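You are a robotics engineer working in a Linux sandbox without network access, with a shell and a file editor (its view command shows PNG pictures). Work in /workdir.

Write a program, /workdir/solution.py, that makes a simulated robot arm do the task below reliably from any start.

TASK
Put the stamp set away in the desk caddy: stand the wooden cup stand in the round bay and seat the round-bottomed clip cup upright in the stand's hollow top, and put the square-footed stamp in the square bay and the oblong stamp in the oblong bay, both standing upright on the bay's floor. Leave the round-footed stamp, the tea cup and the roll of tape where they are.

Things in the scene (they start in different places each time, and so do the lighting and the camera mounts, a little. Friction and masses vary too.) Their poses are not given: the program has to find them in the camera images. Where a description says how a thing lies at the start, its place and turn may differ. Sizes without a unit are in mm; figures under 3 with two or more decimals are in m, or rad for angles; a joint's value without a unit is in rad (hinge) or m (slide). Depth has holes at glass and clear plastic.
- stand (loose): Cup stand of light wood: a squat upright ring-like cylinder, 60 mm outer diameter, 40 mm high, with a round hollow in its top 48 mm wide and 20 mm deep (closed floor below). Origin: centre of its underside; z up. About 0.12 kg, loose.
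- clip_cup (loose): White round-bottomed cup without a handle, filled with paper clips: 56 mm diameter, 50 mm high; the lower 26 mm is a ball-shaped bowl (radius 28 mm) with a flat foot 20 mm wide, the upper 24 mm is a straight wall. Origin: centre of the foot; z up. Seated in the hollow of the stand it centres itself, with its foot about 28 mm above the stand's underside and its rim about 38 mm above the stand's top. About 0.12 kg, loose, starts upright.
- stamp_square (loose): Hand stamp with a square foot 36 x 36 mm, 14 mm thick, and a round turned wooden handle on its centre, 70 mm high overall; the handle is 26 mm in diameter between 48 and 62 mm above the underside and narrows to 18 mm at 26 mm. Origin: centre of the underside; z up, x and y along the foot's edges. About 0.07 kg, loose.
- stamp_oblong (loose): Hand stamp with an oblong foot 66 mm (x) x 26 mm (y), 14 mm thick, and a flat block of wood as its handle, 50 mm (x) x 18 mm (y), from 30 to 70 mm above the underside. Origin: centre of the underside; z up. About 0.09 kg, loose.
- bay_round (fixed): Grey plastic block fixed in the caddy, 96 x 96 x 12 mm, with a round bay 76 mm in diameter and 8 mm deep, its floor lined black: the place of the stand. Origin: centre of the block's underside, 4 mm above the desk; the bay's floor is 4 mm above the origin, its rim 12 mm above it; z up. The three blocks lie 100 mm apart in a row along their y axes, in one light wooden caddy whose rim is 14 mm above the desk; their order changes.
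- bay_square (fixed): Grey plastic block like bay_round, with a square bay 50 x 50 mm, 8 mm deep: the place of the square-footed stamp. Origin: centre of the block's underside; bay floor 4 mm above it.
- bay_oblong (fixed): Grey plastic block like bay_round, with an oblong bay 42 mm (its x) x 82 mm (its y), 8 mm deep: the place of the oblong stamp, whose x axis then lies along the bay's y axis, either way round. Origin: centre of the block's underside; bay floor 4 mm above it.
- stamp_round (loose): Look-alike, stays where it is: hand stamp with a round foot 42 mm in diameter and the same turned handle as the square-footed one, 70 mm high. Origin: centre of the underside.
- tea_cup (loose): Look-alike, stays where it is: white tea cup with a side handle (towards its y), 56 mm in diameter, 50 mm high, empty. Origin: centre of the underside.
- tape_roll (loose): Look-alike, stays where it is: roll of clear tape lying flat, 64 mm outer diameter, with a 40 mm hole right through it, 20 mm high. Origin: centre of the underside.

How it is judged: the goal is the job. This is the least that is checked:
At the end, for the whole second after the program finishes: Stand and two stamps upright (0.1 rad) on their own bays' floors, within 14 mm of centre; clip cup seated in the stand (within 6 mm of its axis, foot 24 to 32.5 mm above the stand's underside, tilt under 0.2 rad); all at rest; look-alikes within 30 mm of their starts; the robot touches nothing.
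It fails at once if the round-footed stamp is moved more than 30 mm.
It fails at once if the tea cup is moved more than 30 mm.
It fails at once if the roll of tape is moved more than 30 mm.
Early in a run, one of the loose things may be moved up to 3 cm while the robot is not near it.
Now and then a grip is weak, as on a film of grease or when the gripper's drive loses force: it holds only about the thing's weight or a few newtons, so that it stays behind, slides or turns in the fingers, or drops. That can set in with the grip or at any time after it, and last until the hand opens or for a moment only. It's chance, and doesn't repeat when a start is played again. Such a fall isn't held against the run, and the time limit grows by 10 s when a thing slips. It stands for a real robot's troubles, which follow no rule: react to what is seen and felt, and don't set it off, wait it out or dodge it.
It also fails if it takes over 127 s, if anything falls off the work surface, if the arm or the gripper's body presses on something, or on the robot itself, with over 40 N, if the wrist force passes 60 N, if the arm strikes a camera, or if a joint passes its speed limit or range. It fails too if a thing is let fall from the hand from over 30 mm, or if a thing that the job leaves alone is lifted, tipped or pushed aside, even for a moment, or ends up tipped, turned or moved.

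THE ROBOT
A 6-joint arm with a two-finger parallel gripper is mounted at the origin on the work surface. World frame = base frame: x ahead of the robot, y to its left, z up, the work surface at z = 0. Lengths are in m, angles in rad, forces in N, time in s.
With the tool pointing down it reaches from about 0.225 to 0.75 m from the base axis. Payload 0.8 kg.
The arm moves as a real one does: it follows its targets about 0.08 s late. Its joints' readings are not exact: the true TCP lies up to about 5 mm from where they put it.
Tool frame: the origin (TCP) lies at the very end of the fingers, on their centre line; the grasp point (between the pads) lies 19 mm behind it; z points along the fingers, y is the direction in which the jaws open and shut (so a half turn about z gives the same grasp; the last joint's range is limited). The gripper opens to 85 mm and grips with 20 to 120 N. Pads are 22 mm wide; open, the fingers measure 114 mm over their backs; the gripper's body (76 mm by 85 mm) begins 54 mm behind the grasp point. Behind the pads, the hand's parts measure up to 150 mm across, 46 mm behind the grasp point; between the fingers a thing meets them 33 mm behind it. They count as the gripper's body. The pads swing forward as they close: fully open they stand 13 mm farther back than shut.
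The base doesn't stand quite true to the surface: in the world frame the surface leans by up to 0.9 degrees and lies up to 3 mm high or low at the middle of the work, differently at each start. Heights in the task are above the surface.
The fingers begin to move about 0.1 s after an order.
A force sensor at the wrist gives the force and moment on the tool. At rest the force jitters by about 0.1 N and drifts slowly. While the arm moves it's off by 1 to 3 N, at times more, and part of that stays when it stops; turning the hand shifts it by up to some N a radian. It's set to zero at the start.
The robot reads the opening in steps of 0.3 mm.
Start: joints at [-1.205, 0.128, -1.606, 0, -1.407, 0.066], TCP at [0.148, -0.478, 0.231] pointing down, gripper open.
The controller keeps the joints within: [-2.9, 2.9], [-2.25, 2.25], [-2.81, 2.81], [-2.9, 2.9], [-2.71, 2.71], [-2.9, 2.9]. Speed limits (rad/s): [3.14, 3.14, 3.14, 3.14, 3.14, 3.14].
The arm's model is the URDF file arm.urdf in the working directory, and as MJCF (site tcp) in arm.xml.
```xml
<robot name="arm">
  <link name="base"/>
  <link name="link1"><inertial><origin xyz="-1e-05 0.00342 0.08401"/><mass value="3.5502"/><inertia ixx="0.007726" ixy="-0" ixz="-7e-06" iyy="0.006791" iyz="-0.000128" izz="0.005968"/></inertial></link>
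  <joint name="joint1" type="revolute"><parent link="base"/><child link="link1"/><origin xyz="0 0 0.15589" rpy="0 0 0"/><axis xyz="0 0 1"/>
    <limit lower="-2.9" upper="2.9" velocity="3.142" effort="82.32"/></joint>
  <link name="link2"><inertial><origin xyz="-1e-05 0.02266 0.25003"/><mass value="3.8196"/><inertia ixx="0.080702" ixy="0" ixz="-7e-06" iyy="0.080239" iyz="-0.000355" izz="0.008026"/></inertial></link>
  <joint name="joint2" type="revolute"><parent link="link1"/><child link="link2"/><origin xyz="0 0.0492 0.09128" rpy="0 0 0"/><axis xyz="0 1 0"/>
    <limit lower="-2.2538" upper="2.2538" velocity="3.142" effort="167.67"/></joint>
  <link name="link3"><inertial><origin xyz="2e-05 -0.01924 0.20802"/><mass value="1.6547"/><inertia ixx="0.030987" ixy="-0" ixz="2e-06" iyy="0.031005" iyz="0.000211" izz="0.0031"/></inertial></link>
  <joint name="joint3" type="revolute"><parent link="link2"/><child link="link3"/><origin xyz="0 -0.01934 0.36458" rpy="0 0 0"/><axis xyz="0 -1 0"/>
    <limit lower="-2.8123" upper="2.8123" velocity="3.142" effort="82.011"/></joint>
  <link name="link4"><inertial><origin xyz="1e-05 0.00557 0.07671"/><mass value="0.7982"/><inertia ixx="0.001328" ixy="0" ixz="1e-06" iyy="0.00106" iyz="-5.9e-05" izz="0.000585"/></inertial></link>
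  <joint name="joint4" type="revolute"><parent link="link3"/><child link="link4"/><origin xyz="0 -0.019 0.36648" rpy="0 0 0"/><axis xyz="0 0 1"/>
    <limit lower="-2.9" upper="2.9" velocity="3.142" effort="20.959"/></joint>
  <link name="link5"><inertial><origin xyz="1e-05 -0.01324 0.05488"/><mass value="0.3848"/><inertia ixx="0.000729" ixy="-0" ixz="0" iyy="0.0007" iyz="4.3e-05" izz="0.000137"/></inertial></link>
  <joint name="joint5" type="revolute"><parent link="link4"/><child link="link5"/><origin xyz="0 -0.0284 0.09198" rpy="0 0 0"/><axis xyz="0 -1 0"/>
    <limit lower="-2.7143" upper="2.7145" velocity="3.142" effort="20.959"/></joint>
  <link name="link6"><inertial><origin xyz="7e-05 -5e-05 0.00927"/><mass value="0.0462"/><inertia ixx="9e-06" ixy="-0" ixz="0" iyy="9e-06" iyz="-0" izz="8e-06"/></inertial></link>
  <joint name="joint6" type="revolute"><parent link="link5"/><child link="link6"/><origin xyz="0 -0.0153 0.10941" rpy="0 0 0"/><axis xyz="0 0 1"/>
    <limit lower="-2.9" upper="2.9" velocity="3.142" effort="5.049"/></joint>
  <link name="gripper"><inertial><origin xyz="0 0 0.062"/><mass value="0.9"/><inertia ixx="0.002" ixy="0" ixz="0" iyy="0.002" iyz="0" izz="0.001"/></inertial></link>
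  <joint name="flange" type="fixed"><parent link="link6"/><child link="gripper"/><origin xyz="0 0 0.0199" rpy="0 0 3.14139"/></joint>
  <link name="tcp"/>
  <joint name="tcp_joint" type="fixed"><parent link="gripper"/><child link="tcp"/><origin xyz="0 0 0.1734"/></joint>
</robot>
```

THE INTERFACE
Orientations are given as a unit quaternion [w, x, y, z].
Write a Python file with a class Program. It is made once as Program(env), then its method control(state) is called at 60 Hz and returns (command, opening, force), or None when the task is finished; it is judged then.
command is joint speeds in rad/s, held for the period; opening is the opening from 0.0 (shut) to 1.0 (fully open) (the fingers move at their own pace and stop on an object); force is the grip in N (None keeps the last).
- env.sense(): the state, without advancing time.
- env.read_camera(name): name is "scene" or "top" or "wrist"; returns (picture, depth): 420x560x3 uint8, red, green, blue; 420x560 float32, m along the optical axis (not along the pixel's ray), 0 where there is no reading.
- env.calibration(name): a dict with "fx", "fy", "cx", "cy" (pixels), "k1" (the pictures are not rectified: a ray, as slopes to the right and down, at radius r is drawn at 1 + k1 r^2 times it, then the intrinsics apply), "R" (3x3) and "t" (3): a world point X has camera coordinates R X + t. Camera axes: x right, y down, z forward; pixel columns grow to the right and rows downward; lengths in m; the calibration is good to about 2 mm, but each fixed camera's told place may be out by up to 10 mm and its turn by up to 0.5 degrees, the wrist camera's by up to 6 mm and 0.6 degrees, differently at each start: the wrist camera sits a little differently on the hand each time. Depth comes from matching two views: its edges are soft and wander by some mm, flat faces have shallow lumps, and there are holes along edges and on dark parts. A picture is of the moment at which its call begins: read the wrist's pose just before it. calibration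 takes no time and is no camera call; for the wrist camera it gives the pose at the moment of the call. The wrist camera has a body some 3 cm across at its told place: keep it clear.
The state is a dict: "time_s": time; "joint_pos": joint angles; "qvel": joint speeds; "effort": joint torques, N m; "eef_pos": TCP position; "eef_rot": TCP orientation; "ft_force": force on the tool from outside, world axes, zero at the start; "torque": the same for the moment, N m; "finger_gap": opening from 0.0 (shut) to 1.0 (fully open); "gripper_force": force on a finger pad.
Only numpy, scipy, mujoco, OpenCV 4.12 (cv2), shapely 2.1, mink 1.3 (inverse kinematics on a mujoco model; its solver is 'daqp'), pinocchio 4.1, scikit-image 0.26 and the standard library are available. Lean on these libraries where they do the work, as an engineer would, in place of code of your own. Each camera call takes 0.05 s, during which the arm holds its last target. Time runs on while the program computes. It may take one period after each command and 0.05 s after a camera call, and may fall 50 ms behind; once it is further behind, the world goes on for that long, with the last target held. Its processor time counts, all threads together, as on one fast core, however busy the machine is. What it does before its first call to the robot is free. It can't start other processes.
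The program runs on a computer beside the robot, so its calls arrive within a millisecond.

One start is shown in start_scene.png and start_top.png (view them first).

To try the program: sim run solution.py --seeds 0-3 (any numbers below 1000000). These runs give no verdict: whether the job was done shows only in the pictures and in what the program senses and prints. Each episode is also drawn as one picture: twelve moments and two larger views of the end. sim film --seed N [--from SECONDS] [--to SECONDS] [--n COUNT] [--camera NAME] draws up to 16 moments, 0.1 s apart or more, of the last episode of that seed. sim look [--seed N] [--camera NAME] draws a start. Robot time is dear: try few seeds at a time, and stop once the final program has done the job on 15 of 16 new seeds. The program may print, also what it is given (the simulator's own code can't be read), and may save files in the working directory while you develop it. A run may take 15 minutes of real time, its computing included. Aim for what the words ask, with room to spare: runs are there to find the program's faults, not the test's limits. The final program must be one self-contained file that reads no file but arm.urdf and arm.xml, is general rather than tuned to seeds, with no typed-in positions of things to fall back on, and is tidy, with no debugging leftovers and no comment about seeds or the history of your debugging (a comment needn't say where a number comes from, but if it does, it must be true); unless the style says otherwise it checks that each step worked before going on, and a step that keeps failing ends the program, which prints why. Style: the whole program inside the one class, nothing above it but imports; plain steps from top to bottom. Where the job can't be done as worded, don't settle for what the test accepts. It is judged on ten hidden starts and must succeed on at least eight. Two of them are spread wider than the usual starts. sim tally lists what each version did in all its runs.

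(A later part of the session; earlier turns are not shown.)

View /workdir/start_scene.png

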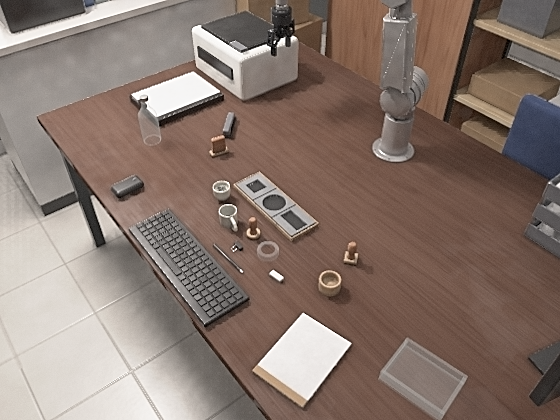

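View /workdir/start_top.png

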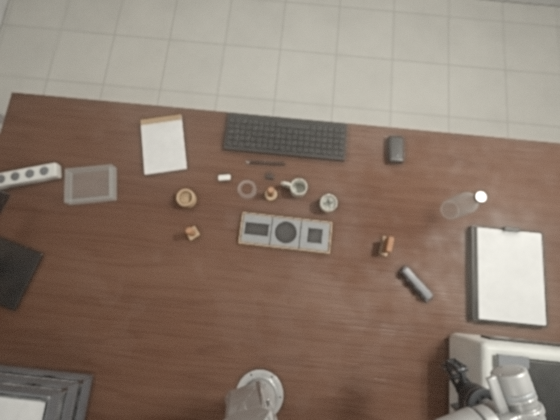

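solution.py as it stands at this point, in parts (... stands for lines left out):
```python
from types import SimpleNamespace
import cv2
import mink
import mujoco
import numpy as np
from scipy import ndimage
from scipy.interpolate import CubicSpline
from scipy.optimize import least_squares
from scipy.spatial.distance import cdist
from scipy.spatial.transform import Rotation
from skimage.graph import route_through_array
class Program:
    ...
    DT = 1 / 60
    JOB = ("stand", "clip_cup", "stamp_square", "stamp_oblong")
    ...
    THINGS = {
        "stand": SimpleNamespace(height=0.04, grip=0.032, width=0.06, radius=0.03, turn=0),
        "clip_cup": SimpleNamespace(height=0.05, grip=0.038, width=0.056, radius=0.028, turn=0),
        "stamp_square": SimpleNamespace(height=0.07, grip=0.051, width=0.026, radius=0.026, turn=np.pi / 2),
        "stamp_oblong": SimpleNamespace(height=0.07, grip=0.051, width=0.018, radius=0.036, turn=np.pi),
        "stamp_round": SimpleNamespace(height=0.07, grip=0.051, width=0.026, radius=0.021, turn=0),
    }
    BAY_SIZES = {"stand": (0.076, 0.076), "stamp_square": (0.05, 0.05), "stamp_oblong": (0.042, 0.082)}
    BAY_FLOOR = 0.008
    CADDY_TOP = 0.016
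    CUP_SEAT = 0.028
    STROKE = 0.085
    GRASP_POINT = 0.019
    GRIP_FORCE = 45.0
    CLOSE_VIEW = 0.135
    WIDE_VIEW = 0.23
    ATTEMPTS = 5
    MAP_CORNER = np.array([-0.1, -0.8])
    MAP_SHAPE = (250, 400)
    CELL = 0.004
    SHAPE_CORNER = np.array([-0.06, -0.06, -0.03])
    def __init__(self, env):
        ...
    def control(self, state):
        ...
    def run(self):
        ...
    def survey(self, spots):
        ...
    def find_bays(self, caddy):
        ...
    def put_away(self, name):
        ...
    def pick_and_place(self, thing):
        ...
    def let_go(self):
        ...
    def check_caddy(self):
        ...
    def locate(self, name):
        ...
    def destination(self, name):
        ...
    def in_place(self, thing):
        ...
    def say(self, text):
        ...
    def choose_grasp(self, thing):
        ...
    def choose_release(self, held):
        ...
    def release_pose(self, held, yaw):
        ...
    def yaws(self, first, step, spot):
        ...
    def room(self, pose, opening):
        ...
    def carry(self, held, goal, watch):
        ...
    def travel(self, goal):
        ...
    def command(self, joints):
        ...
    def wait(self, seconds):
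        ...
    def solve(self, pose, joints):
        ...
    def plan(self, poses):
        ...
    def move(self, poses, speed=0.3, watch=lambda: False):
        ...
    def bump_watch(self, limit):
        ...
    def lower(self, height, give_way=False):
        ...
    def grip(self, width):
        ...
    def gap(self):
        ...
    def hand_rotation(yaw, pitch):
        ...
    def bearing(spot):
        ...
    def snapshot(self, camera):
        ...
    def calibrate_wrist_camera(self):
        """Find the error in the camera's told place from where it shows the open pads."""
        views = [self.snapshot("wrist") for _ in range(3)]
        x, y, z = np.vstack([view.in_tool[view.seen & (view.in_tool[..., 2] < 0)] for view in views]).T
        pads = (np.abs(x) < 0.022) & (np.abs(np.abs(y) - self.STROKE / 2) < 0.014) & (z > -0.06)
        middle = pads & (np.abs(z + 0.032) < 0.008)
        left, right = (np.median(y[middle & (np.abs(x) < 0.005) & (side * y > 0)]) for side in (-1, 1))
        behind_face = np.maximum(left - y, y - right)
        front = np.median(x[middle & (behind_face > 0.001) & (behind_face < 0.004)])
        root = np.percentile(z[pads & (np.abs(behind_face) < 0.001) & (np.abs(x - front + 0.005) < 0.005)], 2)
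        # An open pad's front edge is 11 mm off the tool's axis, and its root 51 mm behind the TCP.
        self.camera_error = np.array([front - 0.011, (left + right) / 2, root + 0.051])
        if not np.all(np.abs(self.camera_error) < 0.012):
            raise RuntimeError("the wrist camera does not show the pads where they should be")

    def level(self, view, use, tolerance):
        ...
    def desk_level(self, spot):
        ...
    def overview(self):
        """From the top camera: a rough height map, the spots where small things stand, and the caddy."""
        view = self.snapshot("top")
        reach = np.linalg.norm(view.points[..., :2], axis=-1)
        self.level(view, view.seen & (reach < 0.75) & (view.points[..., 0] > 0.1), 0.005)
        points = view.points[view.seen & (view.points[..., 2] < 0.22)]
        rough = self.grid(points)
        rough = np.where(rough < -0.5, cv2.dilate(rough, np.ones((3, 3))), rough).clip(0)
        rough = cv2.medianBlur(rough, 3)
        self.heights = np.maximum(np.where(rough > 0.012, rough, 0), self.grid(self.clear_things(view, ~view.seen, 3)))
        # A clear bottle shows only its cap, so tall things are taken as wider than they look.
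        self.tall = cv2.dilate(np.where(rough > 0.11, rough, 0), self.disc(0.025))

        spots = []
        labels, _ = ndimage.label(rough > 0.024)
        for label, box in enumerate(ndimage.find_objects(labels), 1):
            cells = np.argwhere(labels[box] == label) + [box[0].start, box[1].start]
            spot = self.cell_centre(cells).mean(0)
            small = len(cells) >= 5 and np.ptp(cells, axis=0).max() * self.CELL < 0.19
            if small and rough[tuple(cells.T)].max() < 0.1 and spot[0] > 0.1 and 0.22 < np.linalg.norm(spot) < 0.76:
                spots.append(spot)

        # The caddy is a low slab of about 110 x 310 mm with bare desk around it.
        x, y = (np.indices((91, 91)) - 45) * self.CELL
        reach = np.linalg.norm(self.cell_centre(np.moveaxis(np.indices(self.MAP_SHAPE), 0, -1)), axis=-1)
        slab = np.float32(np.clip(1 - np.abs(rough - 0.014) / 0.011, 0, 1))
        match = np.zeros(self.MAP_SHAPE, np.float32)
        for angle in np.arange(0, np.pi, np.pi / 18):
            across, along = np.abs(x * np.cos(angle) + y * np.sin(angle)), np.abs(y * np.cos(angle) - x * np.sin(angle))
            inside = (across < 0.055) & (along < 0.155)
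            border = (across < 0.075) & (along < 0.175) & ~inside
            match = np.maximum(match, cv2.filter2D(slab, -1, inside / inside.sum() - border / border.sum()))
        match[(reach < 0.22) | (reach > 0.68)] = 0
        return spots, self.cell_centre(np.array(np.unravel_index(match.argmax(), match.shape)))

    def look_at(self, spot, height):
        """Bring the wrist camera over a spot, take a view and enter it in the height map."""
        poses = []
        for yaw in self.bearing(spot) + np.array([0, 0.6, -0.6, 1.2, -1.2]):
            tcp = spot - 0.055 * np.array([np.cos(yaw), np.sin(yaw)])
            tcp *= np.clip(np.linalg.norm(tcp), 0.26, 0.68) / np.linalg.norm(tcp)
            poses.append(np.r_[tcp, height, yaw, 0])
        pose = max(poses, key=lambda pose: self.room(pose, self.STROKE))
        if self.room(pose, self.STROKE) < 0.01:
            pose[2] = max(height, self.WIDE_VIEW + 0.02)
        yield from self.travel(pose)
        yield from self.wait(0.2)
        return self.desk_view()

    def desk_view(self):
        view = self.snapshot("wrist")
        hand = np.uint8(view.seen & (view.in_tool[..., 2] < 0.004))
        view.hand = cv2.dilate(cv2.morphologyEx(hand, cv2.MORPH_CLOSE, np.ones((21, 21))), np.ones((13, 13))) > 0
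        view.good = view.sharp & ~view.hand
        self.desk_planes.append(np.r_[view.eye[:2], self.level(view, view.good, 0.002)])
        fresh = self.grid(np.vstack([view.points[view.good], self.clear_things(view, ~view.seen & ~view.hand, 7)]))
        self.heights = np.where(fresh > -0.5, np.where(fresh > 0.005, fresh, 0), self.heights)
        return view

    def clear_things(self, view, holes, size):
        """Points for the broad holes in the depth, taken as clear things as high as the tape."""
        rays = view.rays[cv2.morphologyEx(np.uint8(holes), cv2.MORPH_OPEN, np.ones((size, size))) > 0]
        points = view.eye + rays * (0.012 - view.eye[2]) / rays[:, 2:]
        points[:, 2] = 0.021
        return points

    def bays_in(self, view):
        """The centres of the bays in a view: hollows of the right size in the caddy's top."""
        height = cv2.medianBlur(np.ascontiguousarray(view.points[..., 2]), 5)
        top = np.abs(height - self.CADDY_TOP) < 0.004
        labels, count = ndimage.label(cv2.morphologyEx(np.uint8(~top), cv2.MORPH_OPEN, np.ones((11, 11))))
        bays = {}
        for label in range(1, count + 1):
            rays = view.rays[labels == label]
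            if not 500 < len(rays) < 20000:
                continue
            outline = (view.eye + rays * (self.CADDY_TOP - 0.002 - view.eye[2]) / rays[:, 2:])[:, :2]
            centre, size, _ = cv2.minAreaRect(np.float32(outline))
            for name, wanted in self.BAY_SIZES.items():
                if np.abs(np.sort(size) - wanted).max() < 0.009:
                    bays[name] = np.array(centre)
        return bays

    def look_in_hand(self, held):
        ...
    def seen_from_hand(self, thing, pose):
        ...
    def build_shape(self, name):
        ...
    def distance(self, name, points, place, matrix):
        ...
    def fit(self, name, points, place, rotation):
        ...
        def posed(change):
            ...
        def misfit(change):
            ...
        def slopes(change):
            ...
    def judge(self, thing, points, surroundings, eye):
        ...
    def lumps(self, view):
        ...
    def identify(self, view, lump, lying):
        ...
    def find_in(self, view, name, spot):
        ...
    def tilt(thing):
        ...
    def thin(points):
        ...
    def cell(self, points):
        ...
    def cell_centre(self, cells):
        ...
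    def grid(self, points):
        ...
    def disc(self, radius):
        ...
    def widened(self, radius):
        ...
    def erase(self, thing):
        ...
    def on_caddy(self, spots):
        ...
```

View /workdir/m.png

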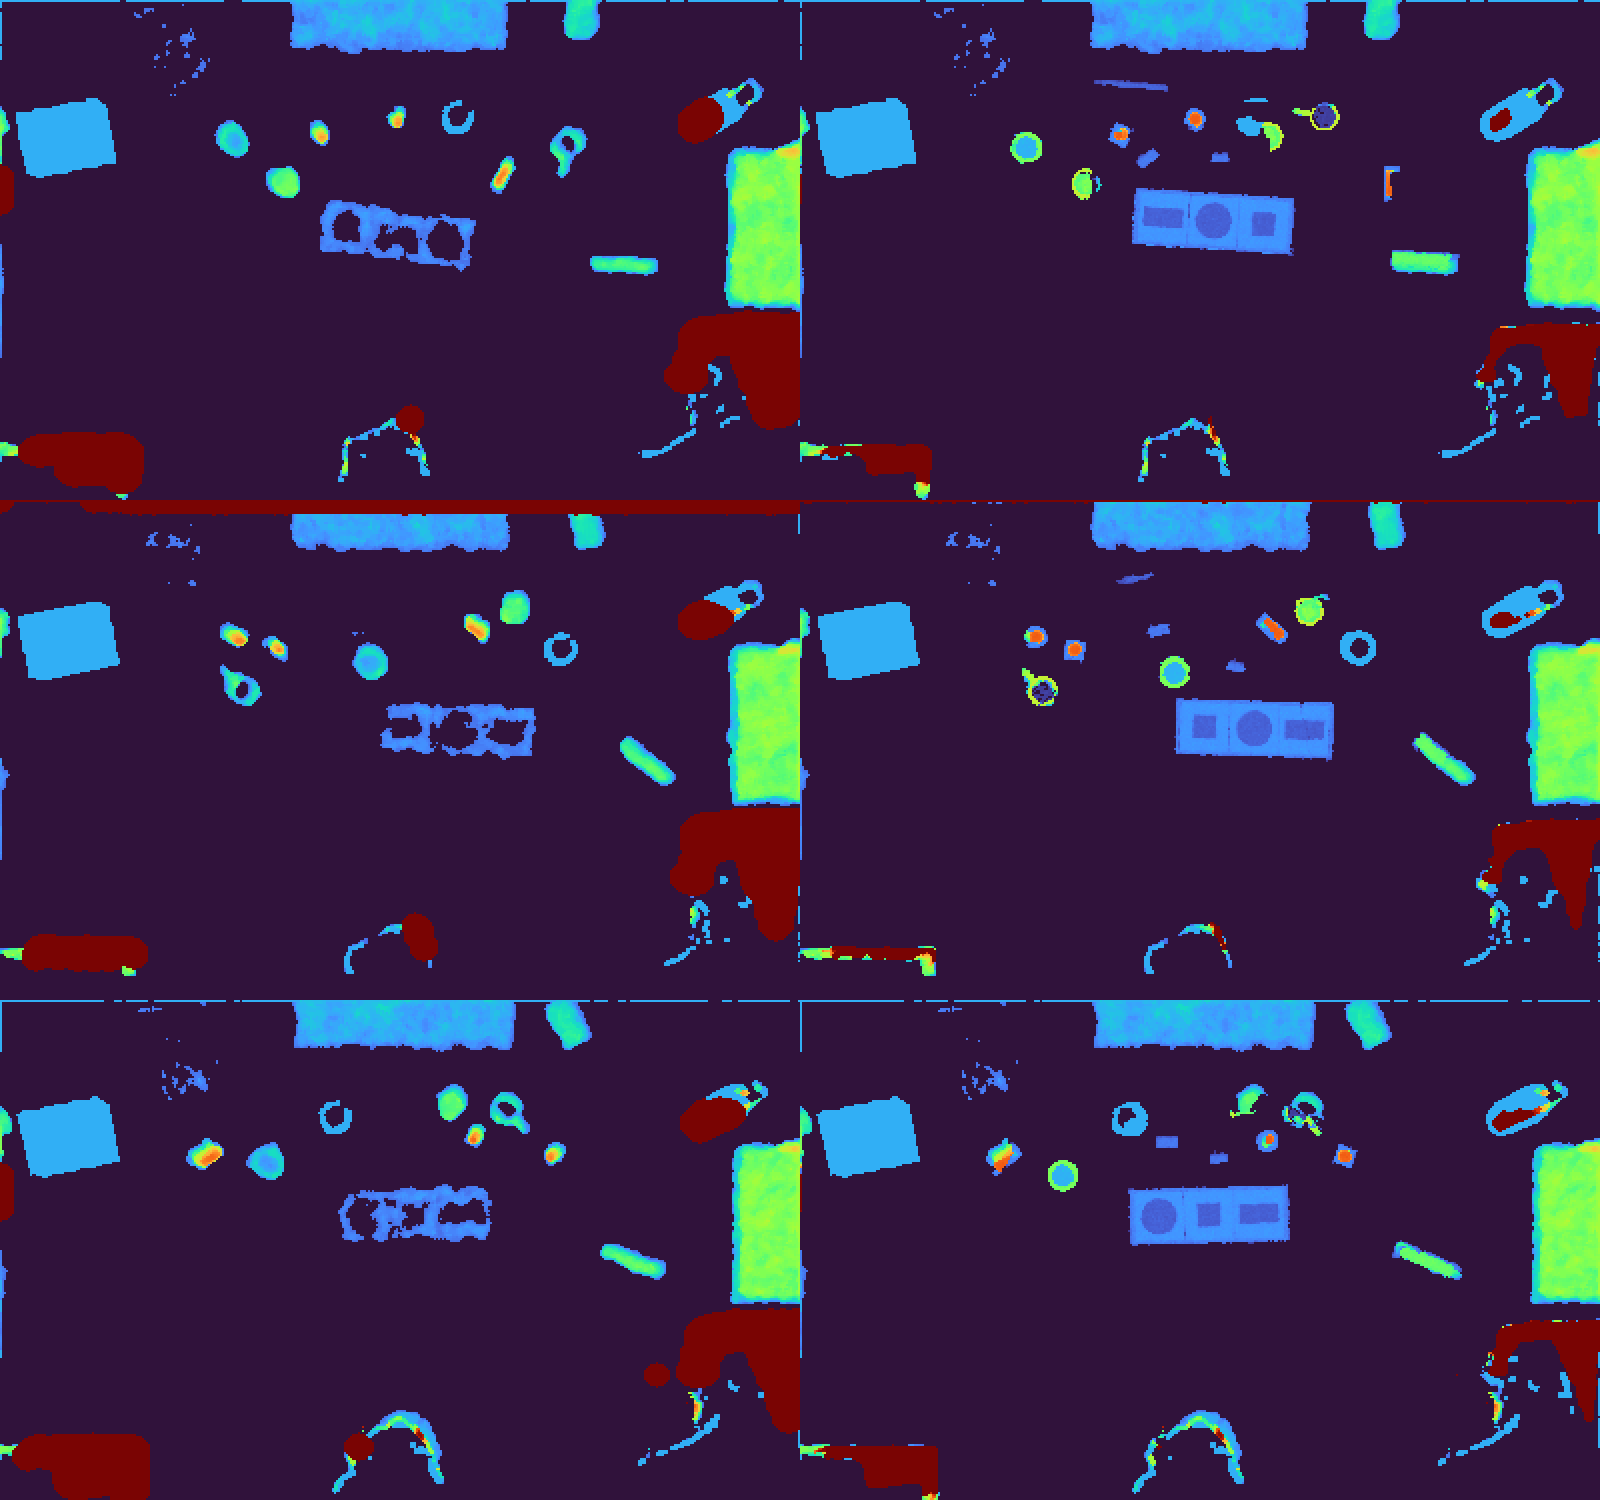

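```bash
cd /workdir; python - <<'E'
s=open('solution.py').read()
def rep(a,b):
    global s
    assert s.count(a)==1,a
    s=s.replace(a,b)
rep('''        self.heights = np.where(fresh > -0.5, np.where(fresh > 0.005, fresh, 0), self.heights)
''','''        # A cell may only get lower if the top of a thing standing there would be in the picture.
        covered = (fresh > -0.5) & (self.grid(self.at_height(view, ~view.hand, 0.075)) > 0)
        self.heights = np.maximum(np.where(fresh > 0.005, fresh, 0), np.where(covered, 0, self.heights))
''')
rep('''        rays = view.rays[cv2.morphologyEx(np.uint8(holes), cv2.MORPH_OPEN, np.ones((size, size))) > 0]
        points = view.eye + rays * (0.012 - view.eye[2]) / rays[:, 2:]
        points[:, 2] = 0.021
        return points
''','''        broad = cv2.morphologyEx(np.uint8(holes), cv2.MORPH_OPEN, np.ones((size, size))) > 0
        return self.at_height(view, broad, 0.012) + [0, 0, 0.009]

    @staticmethod
    def at_height(view, pixels, height):
        """Where the rays of some pixels cross a height."""
        rays = view.rays[pixels]
        return view.eye + rays * (height - view.eye[2]) / rays[:, 2:]
''')
rep('''            rays = view.rays[labels == label]
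            if not 500 < len(rays) < 20000:
                continue
            outline = (view.eye + rays * (self.CADDY_TOP - 0.002 - view.eye[2]) / rays[:, 2:])[:, :2]
''','''            if not 500 < np.sum(labels == label) < 20000:
                continue
            outline = self.at_height(view, labels == label, self.CADDY_TOP - 0.002)[:, :2]
''')
rep("its root 51 mm","its root shows 53 mm")
rep("root + 0.051","root + 0.053")
rep("0.26, 0.68)","0.26, 0.71)")
rep('''        points = view.points[view.seen & (view.points[..., 2] < 0.22)]
        rough = self.grid(points)
''','''        ceiling = np.where(np.linalg.norm(view.in_tool[..., :2], axis=-1) < 0.25, 0.22, 0.3)
        rough = self.grid(view.points[view.seen & (view.points[..., 2] < ceiling)])
''')
open('solution.py','w').write(s)
E
cat > dbg_tail.py <<'E'

import pickle,os
np.set_printoptions(precision=1,suppress=True,linewidth=200)
Base=Program
class Program(Base):
    def __init__(s,env):
        s.log=[];s.snaps=[];s.id=os.urandom(3).hex();print('id',s.id)
        super().__init__(env)
    def control(s,st):
        c=super().control(st)
        s.log.append(np.r_[st['time_s'],st['eef_pos'],st['ft_force'],st['finger_gap']*85,st['gripper_force'],s.pose,s.opening])
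        if c is None: pickle.dump((np.array(s.log),s.snaps,s.heights,s.camera_error),open(f'data/r_{s.id}.pkl','wb'))
        return c
    def snapshot(s,n):
        env=s.env;me=s
        class E:
            def sense(e): e.st=env.sense();return e.st
            def calibration(e,n): e.c=env.calibration(n);return e.c
            def read_camera(e,n): r=env.read_camera(n);me.snaps.append((n,e.c,e.st)+tuple(r));return r
        s.env=E();v=super().snapshot(n);s.env=env;return v
    def find_bays(s,c):
        yield from super().find_bays(c);s.say(f'cam {s.camera_error*1e3} bays {[(k,b*1e3) for k,b in s.bays.items()]}')
    def locate(s,n):
        t=yield from super().locate(n)
        d=(t.place-s.destination(n))*1e3
        s.say(f'  #{len(s.snaps)-1} see {n} {t.place*1e3} off {d if abs(d).max()<30 else ""} tilt {s.tilt(t):.3f} {t.support} {t.score}');return t
    def choose_grasp(s,t):
        p,w=super().choose_grasp(t);s.say(f'  grasp yaw {p[3]:.2f} pitch {p[4]:.2f} room {s.room(p,min(w+.028,.085))*1e3:.0f}');return p,w
    def look_in_hand(s,h):
        t=yield from super().look_in_hand(h)
        s.say(f'  #{len(s.snaps)-1} hand '+(f'{t.place*1e3} axis {t.rotation.apply([0,0,100])} {t.support} {t.score}' if t else 'None')+f' gap {s.gap()*1e3:.1f} F {s.state["gripper_force"]:.0f}');return t
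    def lower(s,h,**k):
        p=s.pose.copy();i=len(s.log);yield from super().lower(h,**k);L=np.array(s.log[i+8:]);F=L[:,4:7]-L[0,4:7]
        s.say(f'  lowered to {(s.pose[2]-h)*1e3:.1f} side {(s.pose-p)[:2]*1e3} Fmax {abs(F).max(0)} Fend {F[-1]}')
E
cat > go.sh <<'E'
cat solution.py dbg_tail.py $2 > dbg.py; sim run dbg.py --seeds $1
E
sh go.sh 1-2
```

```text
seed 1: ran (58.81 s, 2.02 s of it while the program computed)
  peaks (forces smoothed over 0.04 s; joint_speed as a share of its limit): {'wrist_N': 9.31, 'joint_speed': 0.69}
  printed:
    id 61a2f8
       9.2 s  cam [-2.1 -4.1 -0.8] bays [('stamp_square', array([421.2, 265.4])), ('stamp_oblong', array([435.1, 166.1])), ('stand', array([448.5,  67.7]))]
      10.6 s    #12 see stand [ 555.3 -171.8    0. ] off  tilt 0.002 1273 1273
      10.6 s    grasp yaw -0.39 pitch 0.00 room 25
      13.2 s    #13 hand [-1.6 -0.4 14.1] axis [   1.     0.1 -100. ] 2057 2057 gap 57.2 F 55
      15.4 s    #14 hand [-1.3 -0.2 14.1] axis [   0.6    0.1 -100. ] 2018 2018 gap 57.2 F 55
      17.2 s    lowered to -0.7 side [0. 0.] Fmax [0.5 1.3 7.4] Fend [-0.4  0.6  6.5]
      19.3 s    #15 see stand [448.8  68.3   8. ] off [0.3 0.6 0. ] tilt 0.003 1370 1370
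      19.3 s  stand is in its place
      20.9 s    #16 see clip_cup [498.6 482.4  -0.6] off  tilt 0.003 1108 1108
      20.9 s    grasp yaw 0.66 pitch 0.00 room 25
      23.4 s    #17 hand [-0.3 -0.3 20. ] axis [   0.7   -0.  -100. ] 1631 1631 gap 54.4 F 38
      26.8 s    #18 hand [-0.4 -0.5 19.9] axis [   1.4    0.6 -100. ] 1594 1594 gap 54.4 F 38
      29.0 s    lowered to -1.6 side [0. 0.] Fmax [1.1 0.7 4.8] Fend [-1.1 -0.2  4.6]
      30.8 s    #19 see clip_cup [449.2  68.5  35.7] off [ 0.4  0.2 -0.3] tilt 0.011 1238 1238
      30.8 s  clip_cup is in its place
      31.9 s    #20 see stamp_square [662.5  82.    0.2] off  tilt 0.026 454 454
      31.9 s    grasp yaw 0.14 pitch 0.00 room 25
      34.4 s    #21 hand [-1.4 -0.5 56.1] axis [   0.1   -0.7 -100. ] 813 813 gap 25.5 F 2
      35.0 s    lowered to -5.1 side [0. 0.] Fmax [0.3 0.4 0.4] Fend [-0.1 -0.1 -0.1]
      35.0 s  stamp_square: it slid in the fingers
      36.8 s    #22 see stamp_square [662.4  82.5   0.2] off  tilt 0.020 441 441
      36.8 s    grasp yaw 0.14 pitch 0.00 room 25
      39.3 s    #23 hand [ 0.   0.3 32.3] axis [   0.2   -0.7 -100. ] 816 816 gap 24.5 F 44
      41.9 s    #24 hand [-0.2  0.2 32.4] axis [   0.5   -0.9 -100. ] 806 806 gap 24.5 F 44
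      43.8 s    lowered to -1.5 side [0. 0.] Fmax [ 1.6  1.6 10.1] Fend [-1.6 -0.8  9.8]
      46.1 s    #25 see stamp_square [420.3 265.4   8.2] off [-0.8 -0.   0.2] tilt 0.021 415 415
      46.1 s  stamp_square is in its place
      47.2 s    #26 see stamp_oblong [624.4 191.5   0. ] off  tilt 0.019 439 439
      47.2 s    grasp yaw -0.21 pitch 0.00 room 25
      49.7 s    #27 hand [ 0.9 -0.4 32.6] axis [  2.7   4.7 -99.9] 738 724 gap 17.3 F 47
      51.4 s    #28 hand [ 1.2 -0.5 32.6] axis [  2.    4.8 -99.9] 753 737 gap 17.3 F 47
      53.2 s    lowered to -0.7 side [0. 0.] Fmax [1.8 1.2 9.6] Fend [-1.6  0.5  9.3]
      56.2 s    #29 see stamp_oblong [434.2 166.2   8. ] off [-1.   0.1  0. ] tilt 0.005 561 561
      56.2 s  stamp_oblong is in its place
      57.1 s  everything is put away
seed 2: ran (54.52 s, 2.68 s of it while the program computed)
  peaks (forces smoothed over 0.04 s; joint_speed as a share of its limit): {'wrist_N': 11.68, 'joint_speed': 0.68}
  printed:
    id e732f6
       6.6 s  cam [-4.3  0.4  0.8] bays [('stand', array([443.4, -89.4])), ('stamp_oblong', array([ 431.1, -188.7])), ('stamp_square', array([455.4,   9.8]))]
       7.7 s    #9 see stand [585.3 149.    0. ] off  tilt 0.005 1325 1325
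       7.7 s    grasp yaw 0.14 pitch 0.00 room 25
      10.3 s    #10 hand [-0.4 -0.2 13.9] axis [  -0.1    0.2 -100. ] 2039 2039 gap 58.2 F 48
      12.8 s    #11 hand [-0.3  0.1 13.9] axis [  -0.6    0.1 -100. ] 2031 2031 gap 58.2 F 48
      14.6 s    lowered to -0.9 side [0. 0.] Fmax [ 2.4  0.6 12.2] Fend [-2.2  0.2 11.5]
      16.7 s    #12 see stand [443.5 -90.3   8. ] off [ 0.1 -0.9  0. ] tilt 0.003 1364 1364
      16.7 s  stand is in its place
      17.8 s    #13 see clip_cup [ 666.5 -173.8   -0.6] off  tilt 0.005 1133 1133
      17.8 s    grasp yaw 0.40 pitch 0.00 room 25
      20.4 s    #14 hand [ 1.6  0.1 19. ] axis [  -1.8   -0.5 -100. ] 1621 1621 gap 54.4 F 48
      22.9 s    #15 hand [ 1.5  0.2 19. ] axis [  -1.8   -0.3 -100. ] 1624 1624 gap 54.4 F 48
      25.1 s    lowered to -0.9 side [-0.   0.1] Fmax [1.5 1.2 4.8] Fend [-1.3  0.7  4.8]
      27.0 s    #16 see clip_cup [442.9 -91.5  35.6] off [-0.5 -1.2 -0.4] tilt 0.019 1274 1274
      27.0 s  clip_cup is in its place
      28.0 s    #17 see stamp_square [584.3  29.4   0.1] off  tilt 0.005 493 493
      28.0 s    grasp yaw 0.14 pitch 0.00 room 25
      30.5 s    #18 hand [-0.4  0.5 55.5] axis [  -1.4   -0.6 -100. ] 813 813 gap 25.5 F 2
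      31.2 s    lowered to -5.1 side [0. 0.] Fmax [0.2 0.3 0.3] Fend [ 0.1 -0.1  0. ]
      31.2 s  stamp_square: it slid in the fingers
      33.0 s    #19 see stamp_square [583.9  28.6   0.2] off  tilt 0.007 460 460
      33.0 s    grasp yaw 0.14 pitch 0.00 room 25
      35.6 s    #20 hand [ 1.3 -0.6 32.2] axis [  -1.5    0.7 -100. ] 839 839 gap 24.5 F 44
      36.9 s    #21 hand [ 1.3 -0.1 32.1] axis [  -1.9    0.3 -100. ] 859 859 gap 24.5 F 44
      38.7 s    lowered to -0.3 side [0. 0.] Fmax [ 2.   0.7 11.8] Fend [-2.   0.2 10.9]
      40.5 s    #22 see stamp_square [454.8   9.8   8.2] off [-0.6  0.   0.2] tilt 0.001 442 442
      40.5 s  stamp_square is in its place
      41.9 s    #23 see stamp_oblong [ 616.2 -240.7    0. ] off  tilt 0.008 561 561
      41.9 s    grasp yaw -1.92 pitch 0.00 room 25
      45.3 s    #24 hand [ 1.   0.7 32. ] axis [   0.6    2.4 -100. ] 847 843 gap 17.3 F 48
      47.0 s    #25 hand [ 1.1  0.6 32. ] axis [   0.6    2.5 -100. ] 818 808 gap 17.3 F 48
      48.9 s    lowered to -1.1 side [0. 0.] Fmax [ 3.1  0.7 13.2] Fend [-2.9  0.6 12.8]
      51.4 s    #26 see stamp_oblong [ 430.9 -187.9    8.1] off [-0.2  0.8  0.1] tilt 0.006 573 573
      51.4 s  stamp_oblong is in its place
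      52.5 s  everything is put away
seed 1 drawn, picture: /workdir/pics/film_9_1.png
seed 2 drawn, picture: /workdir/pics/film_9_2.png
2 run
```

View /workdir/pics/film_9_1.png

```bash
cd /workdir; cat > lg.py <<'E'
import pickle,sys,numpy as np
np.set_printoptions(precision=1,suppress=True,linewidth=200)
L=pickle.load(open(f'data/r_{sys.argv[1]}.pkl','rb'))[0];a,b=map(float,sys.argv[2:4])
for r in L[(L[:,0]>a)&(L[:,0]<b)][::int(sys.argv[4])]: print('%.2f'%r[0],r[1:4]*1e3,r[4:7],'gap %.1f F %.1f h %.1f op %.0f'%(r[7],r[8],r[11]*1e3,r[14]*1e3))
E
python lg.py 61a2f8 33.0 34.5 4; echo; python lg.py 61a2f8 37.9 39.3 4; echo; python lg.py 61a2f8 43.3 44.4 2
```

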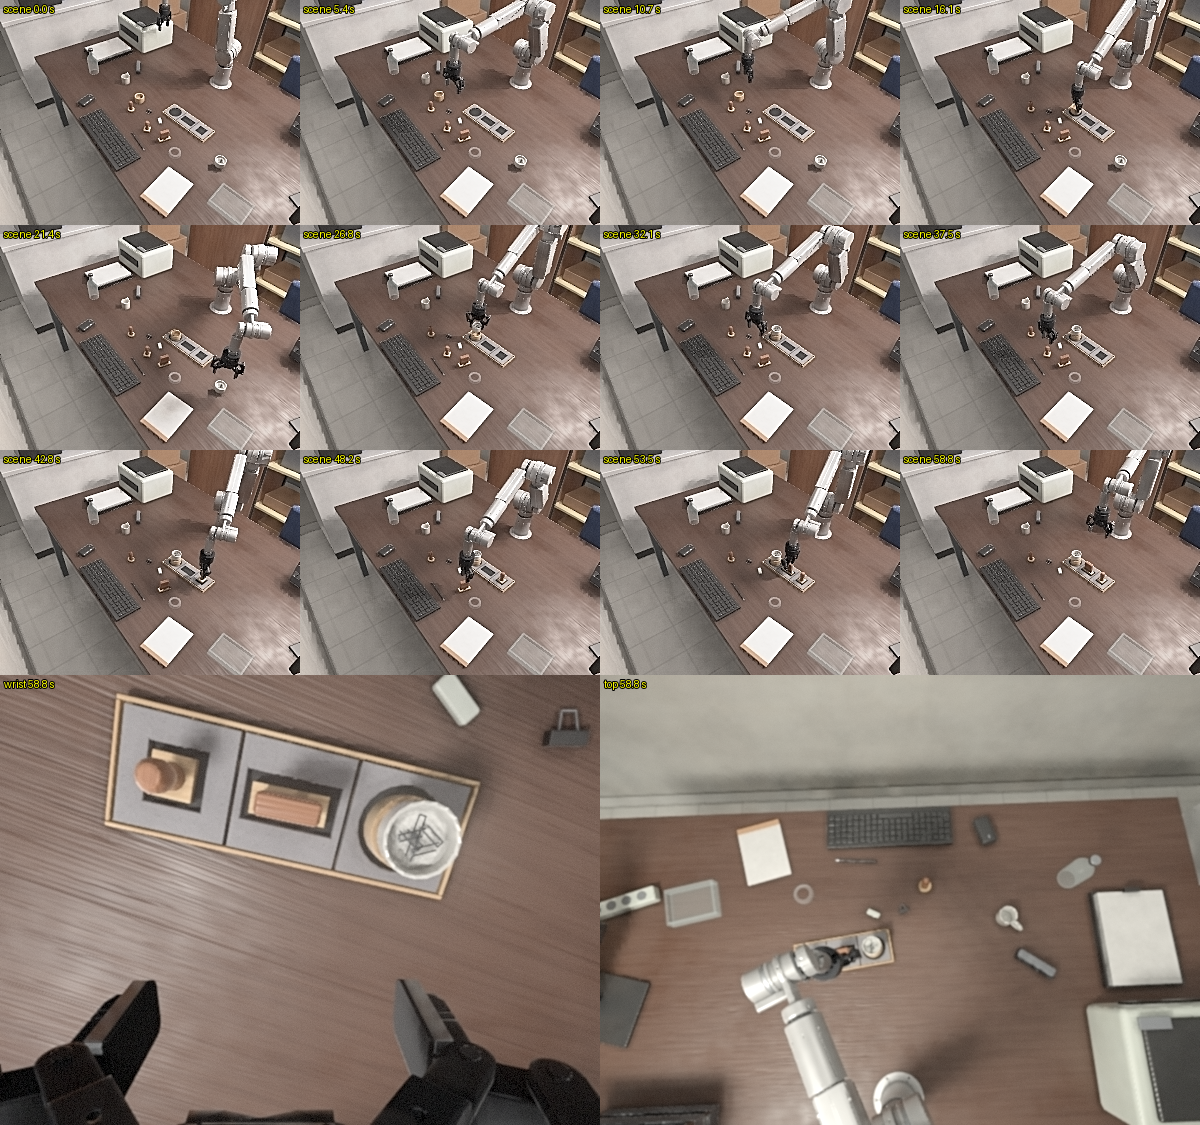

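```text
33.02 [663.7  81.2  58.3] [-0.3  3.8  0.5] gap 54.1 F 0.0 h 45.7 op 54
33.08 [663.5  81.2  47.2] [ 0.3  2.5 -0.2] gap 54.1 F 0.0 h 38.3 op 54
33.15 [663.4  81.2  38.6] [ 0.1  3.9 -0.2] gap 54.1 F 0.0 h 34.0 op 54
33.22 [663.5  81.2  33.1] [ 0.5  3.2 -0.1] gap 54.1 F 0.0 h 32.3 op 54
33.28 [663.7  81.2  30.7] [ 1.1  3.1 -0.2] gap 54.1 F 0.0 h 32.2 op 54
33.35 [664.   81.3  30.5] [0.8 3.2 0.3] gap 54.1 F 0.0 h 32.2 op 54
33.42 [664.   81.3  30.5] [0.7 3.2 0.2] gap 54.1 F 0.0 h 32.2 op 0
33.48 [664.   81.3  30.5] [0.7 3.1 0.2] gap 54.1 F 0.0 h 32.2 op 0
33.55 [664.   81.3  30.5] [0.8 3.4 0.1] gap 45.6 F 0.0 h 32.2 op 0
33.62 [664.   81.3  30.5] [0.7 3.2 0.1] gap 35.9 F 0.0 h 32.2 op 0
33.68 [664.1  81.3  30.5] [0.7 2.5 1. ] gap 25.8 F 0.5 h 32.2 op 0
33.75 [664.1  81.2  30.6] [0.3 2.4 2. ] gap 24.5 F 44.1 h 32.2 op 0
33.82 [664.2  81.2  30.6] [0.6 2.4 1.9] gap 24.5 F 44.0 h 32.2 op 0
33.88 [664.2  81.2  30.6] [0.4 2.2 1.8] gap 24.5 F 44.0 h 33.1 op 0
33.95 [664.1  81.3  30.7] [ 0.7  3.2 -1.2] gap 25.2 F 13.6 h 37.3 op 0
34.02 [663.7  81.2  32.7] [ 0.8  2.7 -1.2] gap 25.5 F 2.8 h 44.1 op 0
34.08 [663.3  81.2  38.5] [ 0.3  3.2 -1.2] gap 25.5 F 2.3 h 50.5 op 0
34.15 [664.   81.3  46.2] [ 0.6  2.9 -0. ] gap 25.5 F 2.0 h 53.8 op 0
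34.22 [664.9  81.4  52.2] [0.3 2.6 0.4] gap 25.5 F 1.4 h 54.2 op 0
34.28 [665.3  81.5  54.2] [0.7 3.  0.5] gap 25.5 F 1.5 h 54.2 op 0
34.35 [665.2  81.5  54.2] [0.9 2.9 0. ] gap 25.5 F 2.3 h 54.2 op 0
34.47 [665.   81.5  54.1] [0.7 2.8 0.2] gap 25.5 F 2.4 h 54.2 op 0

37.92 [663.7  82.2  70.9] [0.6 3.2 0.2] gap 54.1 F 0.0 h 55.7 op 54
37.98 [663.4  82.1  58.3] [ 0.1  3.9 -0.6] gap 54.1 F 0.0 h 45.7 op 54
38.05 [663.2  82.1  47.3] [ 0.2  3.5 -0.6] gap 54.1 F 0.0 h 38.4 op 54
38.12 [663.   82.   38.7] [-0.5  3.6 -0.1] gap 54.1 F 0.0 h 34.0 op 54
38.18 [663.1  82.   33.2] [ 1.1  3.5 -1. ] gap 54.1 F 0.0 h 32.4 op 54
38.25 [663.2  82.   30.8] [ 1.2  3.2 -0.4] gap 54.1 F 0.0 h 32.2 op 54
38.32 [663.5  82.1  30.5] [0.8 3.2 0.4] gap 54.1 F 0.0 h 32.2 op 54
38.38 [663.5  82.1  30.5] [1.  3.2 0.3] gap 54.1 F 0.0 h 32.2 op 0
38.45 [663.6  82.1  30.5] [0.9 3.2 0.2] gap 54.1 F 0.0 h 32.2 op 0
38.52 [663.6  82.1  30.5] [1.  3.1 0.1] gap 45.6 F 0.0 h 32.2 op 0
38.58 [663.6  82.   30.5] [ 0.8  3.1 -0.1] gap 35.9 F 0.0 h 32.2 op 0
38.65 [663.6  82.   30.6] [1.  2.4 0.8] gap 25.8 F 0.4 h 32.2 op 0
38.72 [663.7  81.9  30.6] [0.7 3.5 2. ] gap 24.5 F 44.0 h 32.2 op 0
38.78 [663.7  81.9  30.6] [0.8 3.4 1.8] gap 24.5 F 44.0 h 32.2 op 0
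38.85 [663.7  81.9  30.6] [0.9 3.3 1.9] gap 24.5 F 44.0 h 33.1 op 0
38.92 [663.7  81.9  30.8] [ 0.8  3.3 -1.1] gap 24.5 F 44.1 h 37.3 op 0
38.98 [663.2  81.8  32.8] [ 0.4  3.5 -1.6] gap 24.5 F 44.1 h 44.1 op 0
39.05 [662.7  81.7  38.5] [ 0.   3.9 -2.3] gap 24.5 F 44.1 h 50.5 op 0
39.12 [663.4  81.8  46.2] [ 0.2  3.4 -0.6] gap 24.5 F 44.1 h 53.8 op 0
39.18 [664.4  82.   52.2] [1.  3.7 0.6] gap 24.5 F 44.1 h 54.2 op 0
39.25 [664.8  82.1  54.3] [ 0.9  3.4 -0.1] gap 24.5 F 44.1 h 54.2 op 0

43.32 [421.8 265.9  45.4] [ 0.7  1.9 -0.6] gap 24.5 F 44.1 h 42.2 op 0
43.35 [421.8 265.9  45. ] [ 0.9  1.7 -0.4] gap 24.5 F 44.1 h 41.8 op 0
43.38 [421.8 265.9  44.6] [ 0.8  1.8 -0.3] gap 24.5 F 44.1 h 41.4 op 0
43.42 [421.8 265.9  44.2] [ 0.9  1.6 -0.5] gap 24.5 F 44.1 h 41.0 op 0
43.45 [421.8 265.9  43.8] [ 0.9  2.  -0.8] gap 24.5 F 44.1 h 40.6 op 0
43.48 [421.8 265.9  43.4] [ 1.   1.9 -0.3] gap 24.5 F 44.1 h 40.2 op 0
43.52 [421.8 265.9  43. ] [ 0.9  1.9 -0.4] gap 24.5 F 44.1 h 39.8 op 0
43.55 [421.8 265.9  42.6] [ 0.7  2.  -0.6] gap 24.5 F 44.1 h 39.4 op 0
43.58 [421.8 265.9  42.2] [ 1.   1.8 -0.4] gap 24.5 F 44.1 h 39.0 op 0
43.62 [421.8 265.9  41.8] [ 1.1  1.8 -0.4] gap 24.5 F 44.1 h 38.6 op 0
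43.65 [421.9 265.9  41.5] [0.3 0.  5.9] gap 24.5 F 44.7 h 38.8 op 0
43.68 [422.  265.8  41.5] [-0.8  0.7  9.4] gap 24.5 F 45.0 h 38.8 op 0
43.72 [422.  265.8  41.5] [-0.8  0.9  9.2] gap 24.5 F 45.0 h 38.8 op 0
43.75 [422.  265.8  41.5] [-0.8  0.8  9.1] gap 24.5 F 45.0 h 38.8 op 0
43.78 [422.  265.8  41.5] [-0.8  1.   9.2] gap 24.5 F 45.0 h 38.8 op 52
43.82 [422.  265.8  41.5] [-0.9  0.9  9.1] gap 24.5 F 45.0 h 38.8 op 52
43.85 [422.  265.8  41.5] [-0.7  0.9  9.2] gap 24.5 F 45.0 h 38.8 op 52
43.88 [421.9 265.8  41.4] [ 1.2  2.  -0.1] gap 25.8 F 0.0 h 38.8 op 52
43.92 [422.  265.9  41.2] [1.3 1.7 0.6] gap 30.2 F 0.0 h 38.8 op 52
43.95 [422.1 265.9  41.1] [1.4 1.7 0.4] gap 35.2 F 0.0 h 38.8 op 52
43.98 [422.1 265.9  41.1] [0.9 1.8 0.1] gap 40.3 F 0.0 h 38.8 op 52
44.02 [422.1 265.9  41. ] [0.9 1.8 0.3] gap 45.0 F 0.0 h 38.8 op 52
44.05 [422.1 265.9  41. ] [0.9 1.8 0.4] gap 50.0 F 0.0 h 38.8 op 52
44.08 [422.1 265.9  41. ] [1.  1.7 0.3] gap 51.9 F 0.0 h 38.8 op 52
44.12 [422.  265.9  41. ] [0.9 1.7 0.2] gap 51.9 F 0.0 h 38.8 op 52
44.15 [422.  265.9  41. ] [1.  1.9 0.2] gap 51.9 F 0.0 h 38.8 op 52
44.18 [422.  265.9  41. ] [0.9 1.8 0.3] gap 51.9 F 0.0 h 38.8 op 52
44.22 [422.  265.9  41. ] [1.  1.7 0.3] gap 51.9 F 0.0 h 38.8 op 52
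44.25 [422.  265.9  41. ] [1.  1.8 0.1] gap 51.9 F 0.0 h 38.8 op 52
44.28 [422.  265.9  41. ] [1.  1.7 0.1] gap 51.9 F 0.0 h 38.9 op 52
44.32 [422.  265.9  41. ] [1.  1.7 0.2] gap 51.9 F 0.0 h 39.3 op 52
44.35 [422.  265.9  41. ] [0.9 1.8 0.1] gap 51.9 F 0.0 h 40.3 op 52
44.38 [422.  265.9  41. ] [1.  1.8 0.1] gap 51.9 F 0.0 h 42.1 op 52
```

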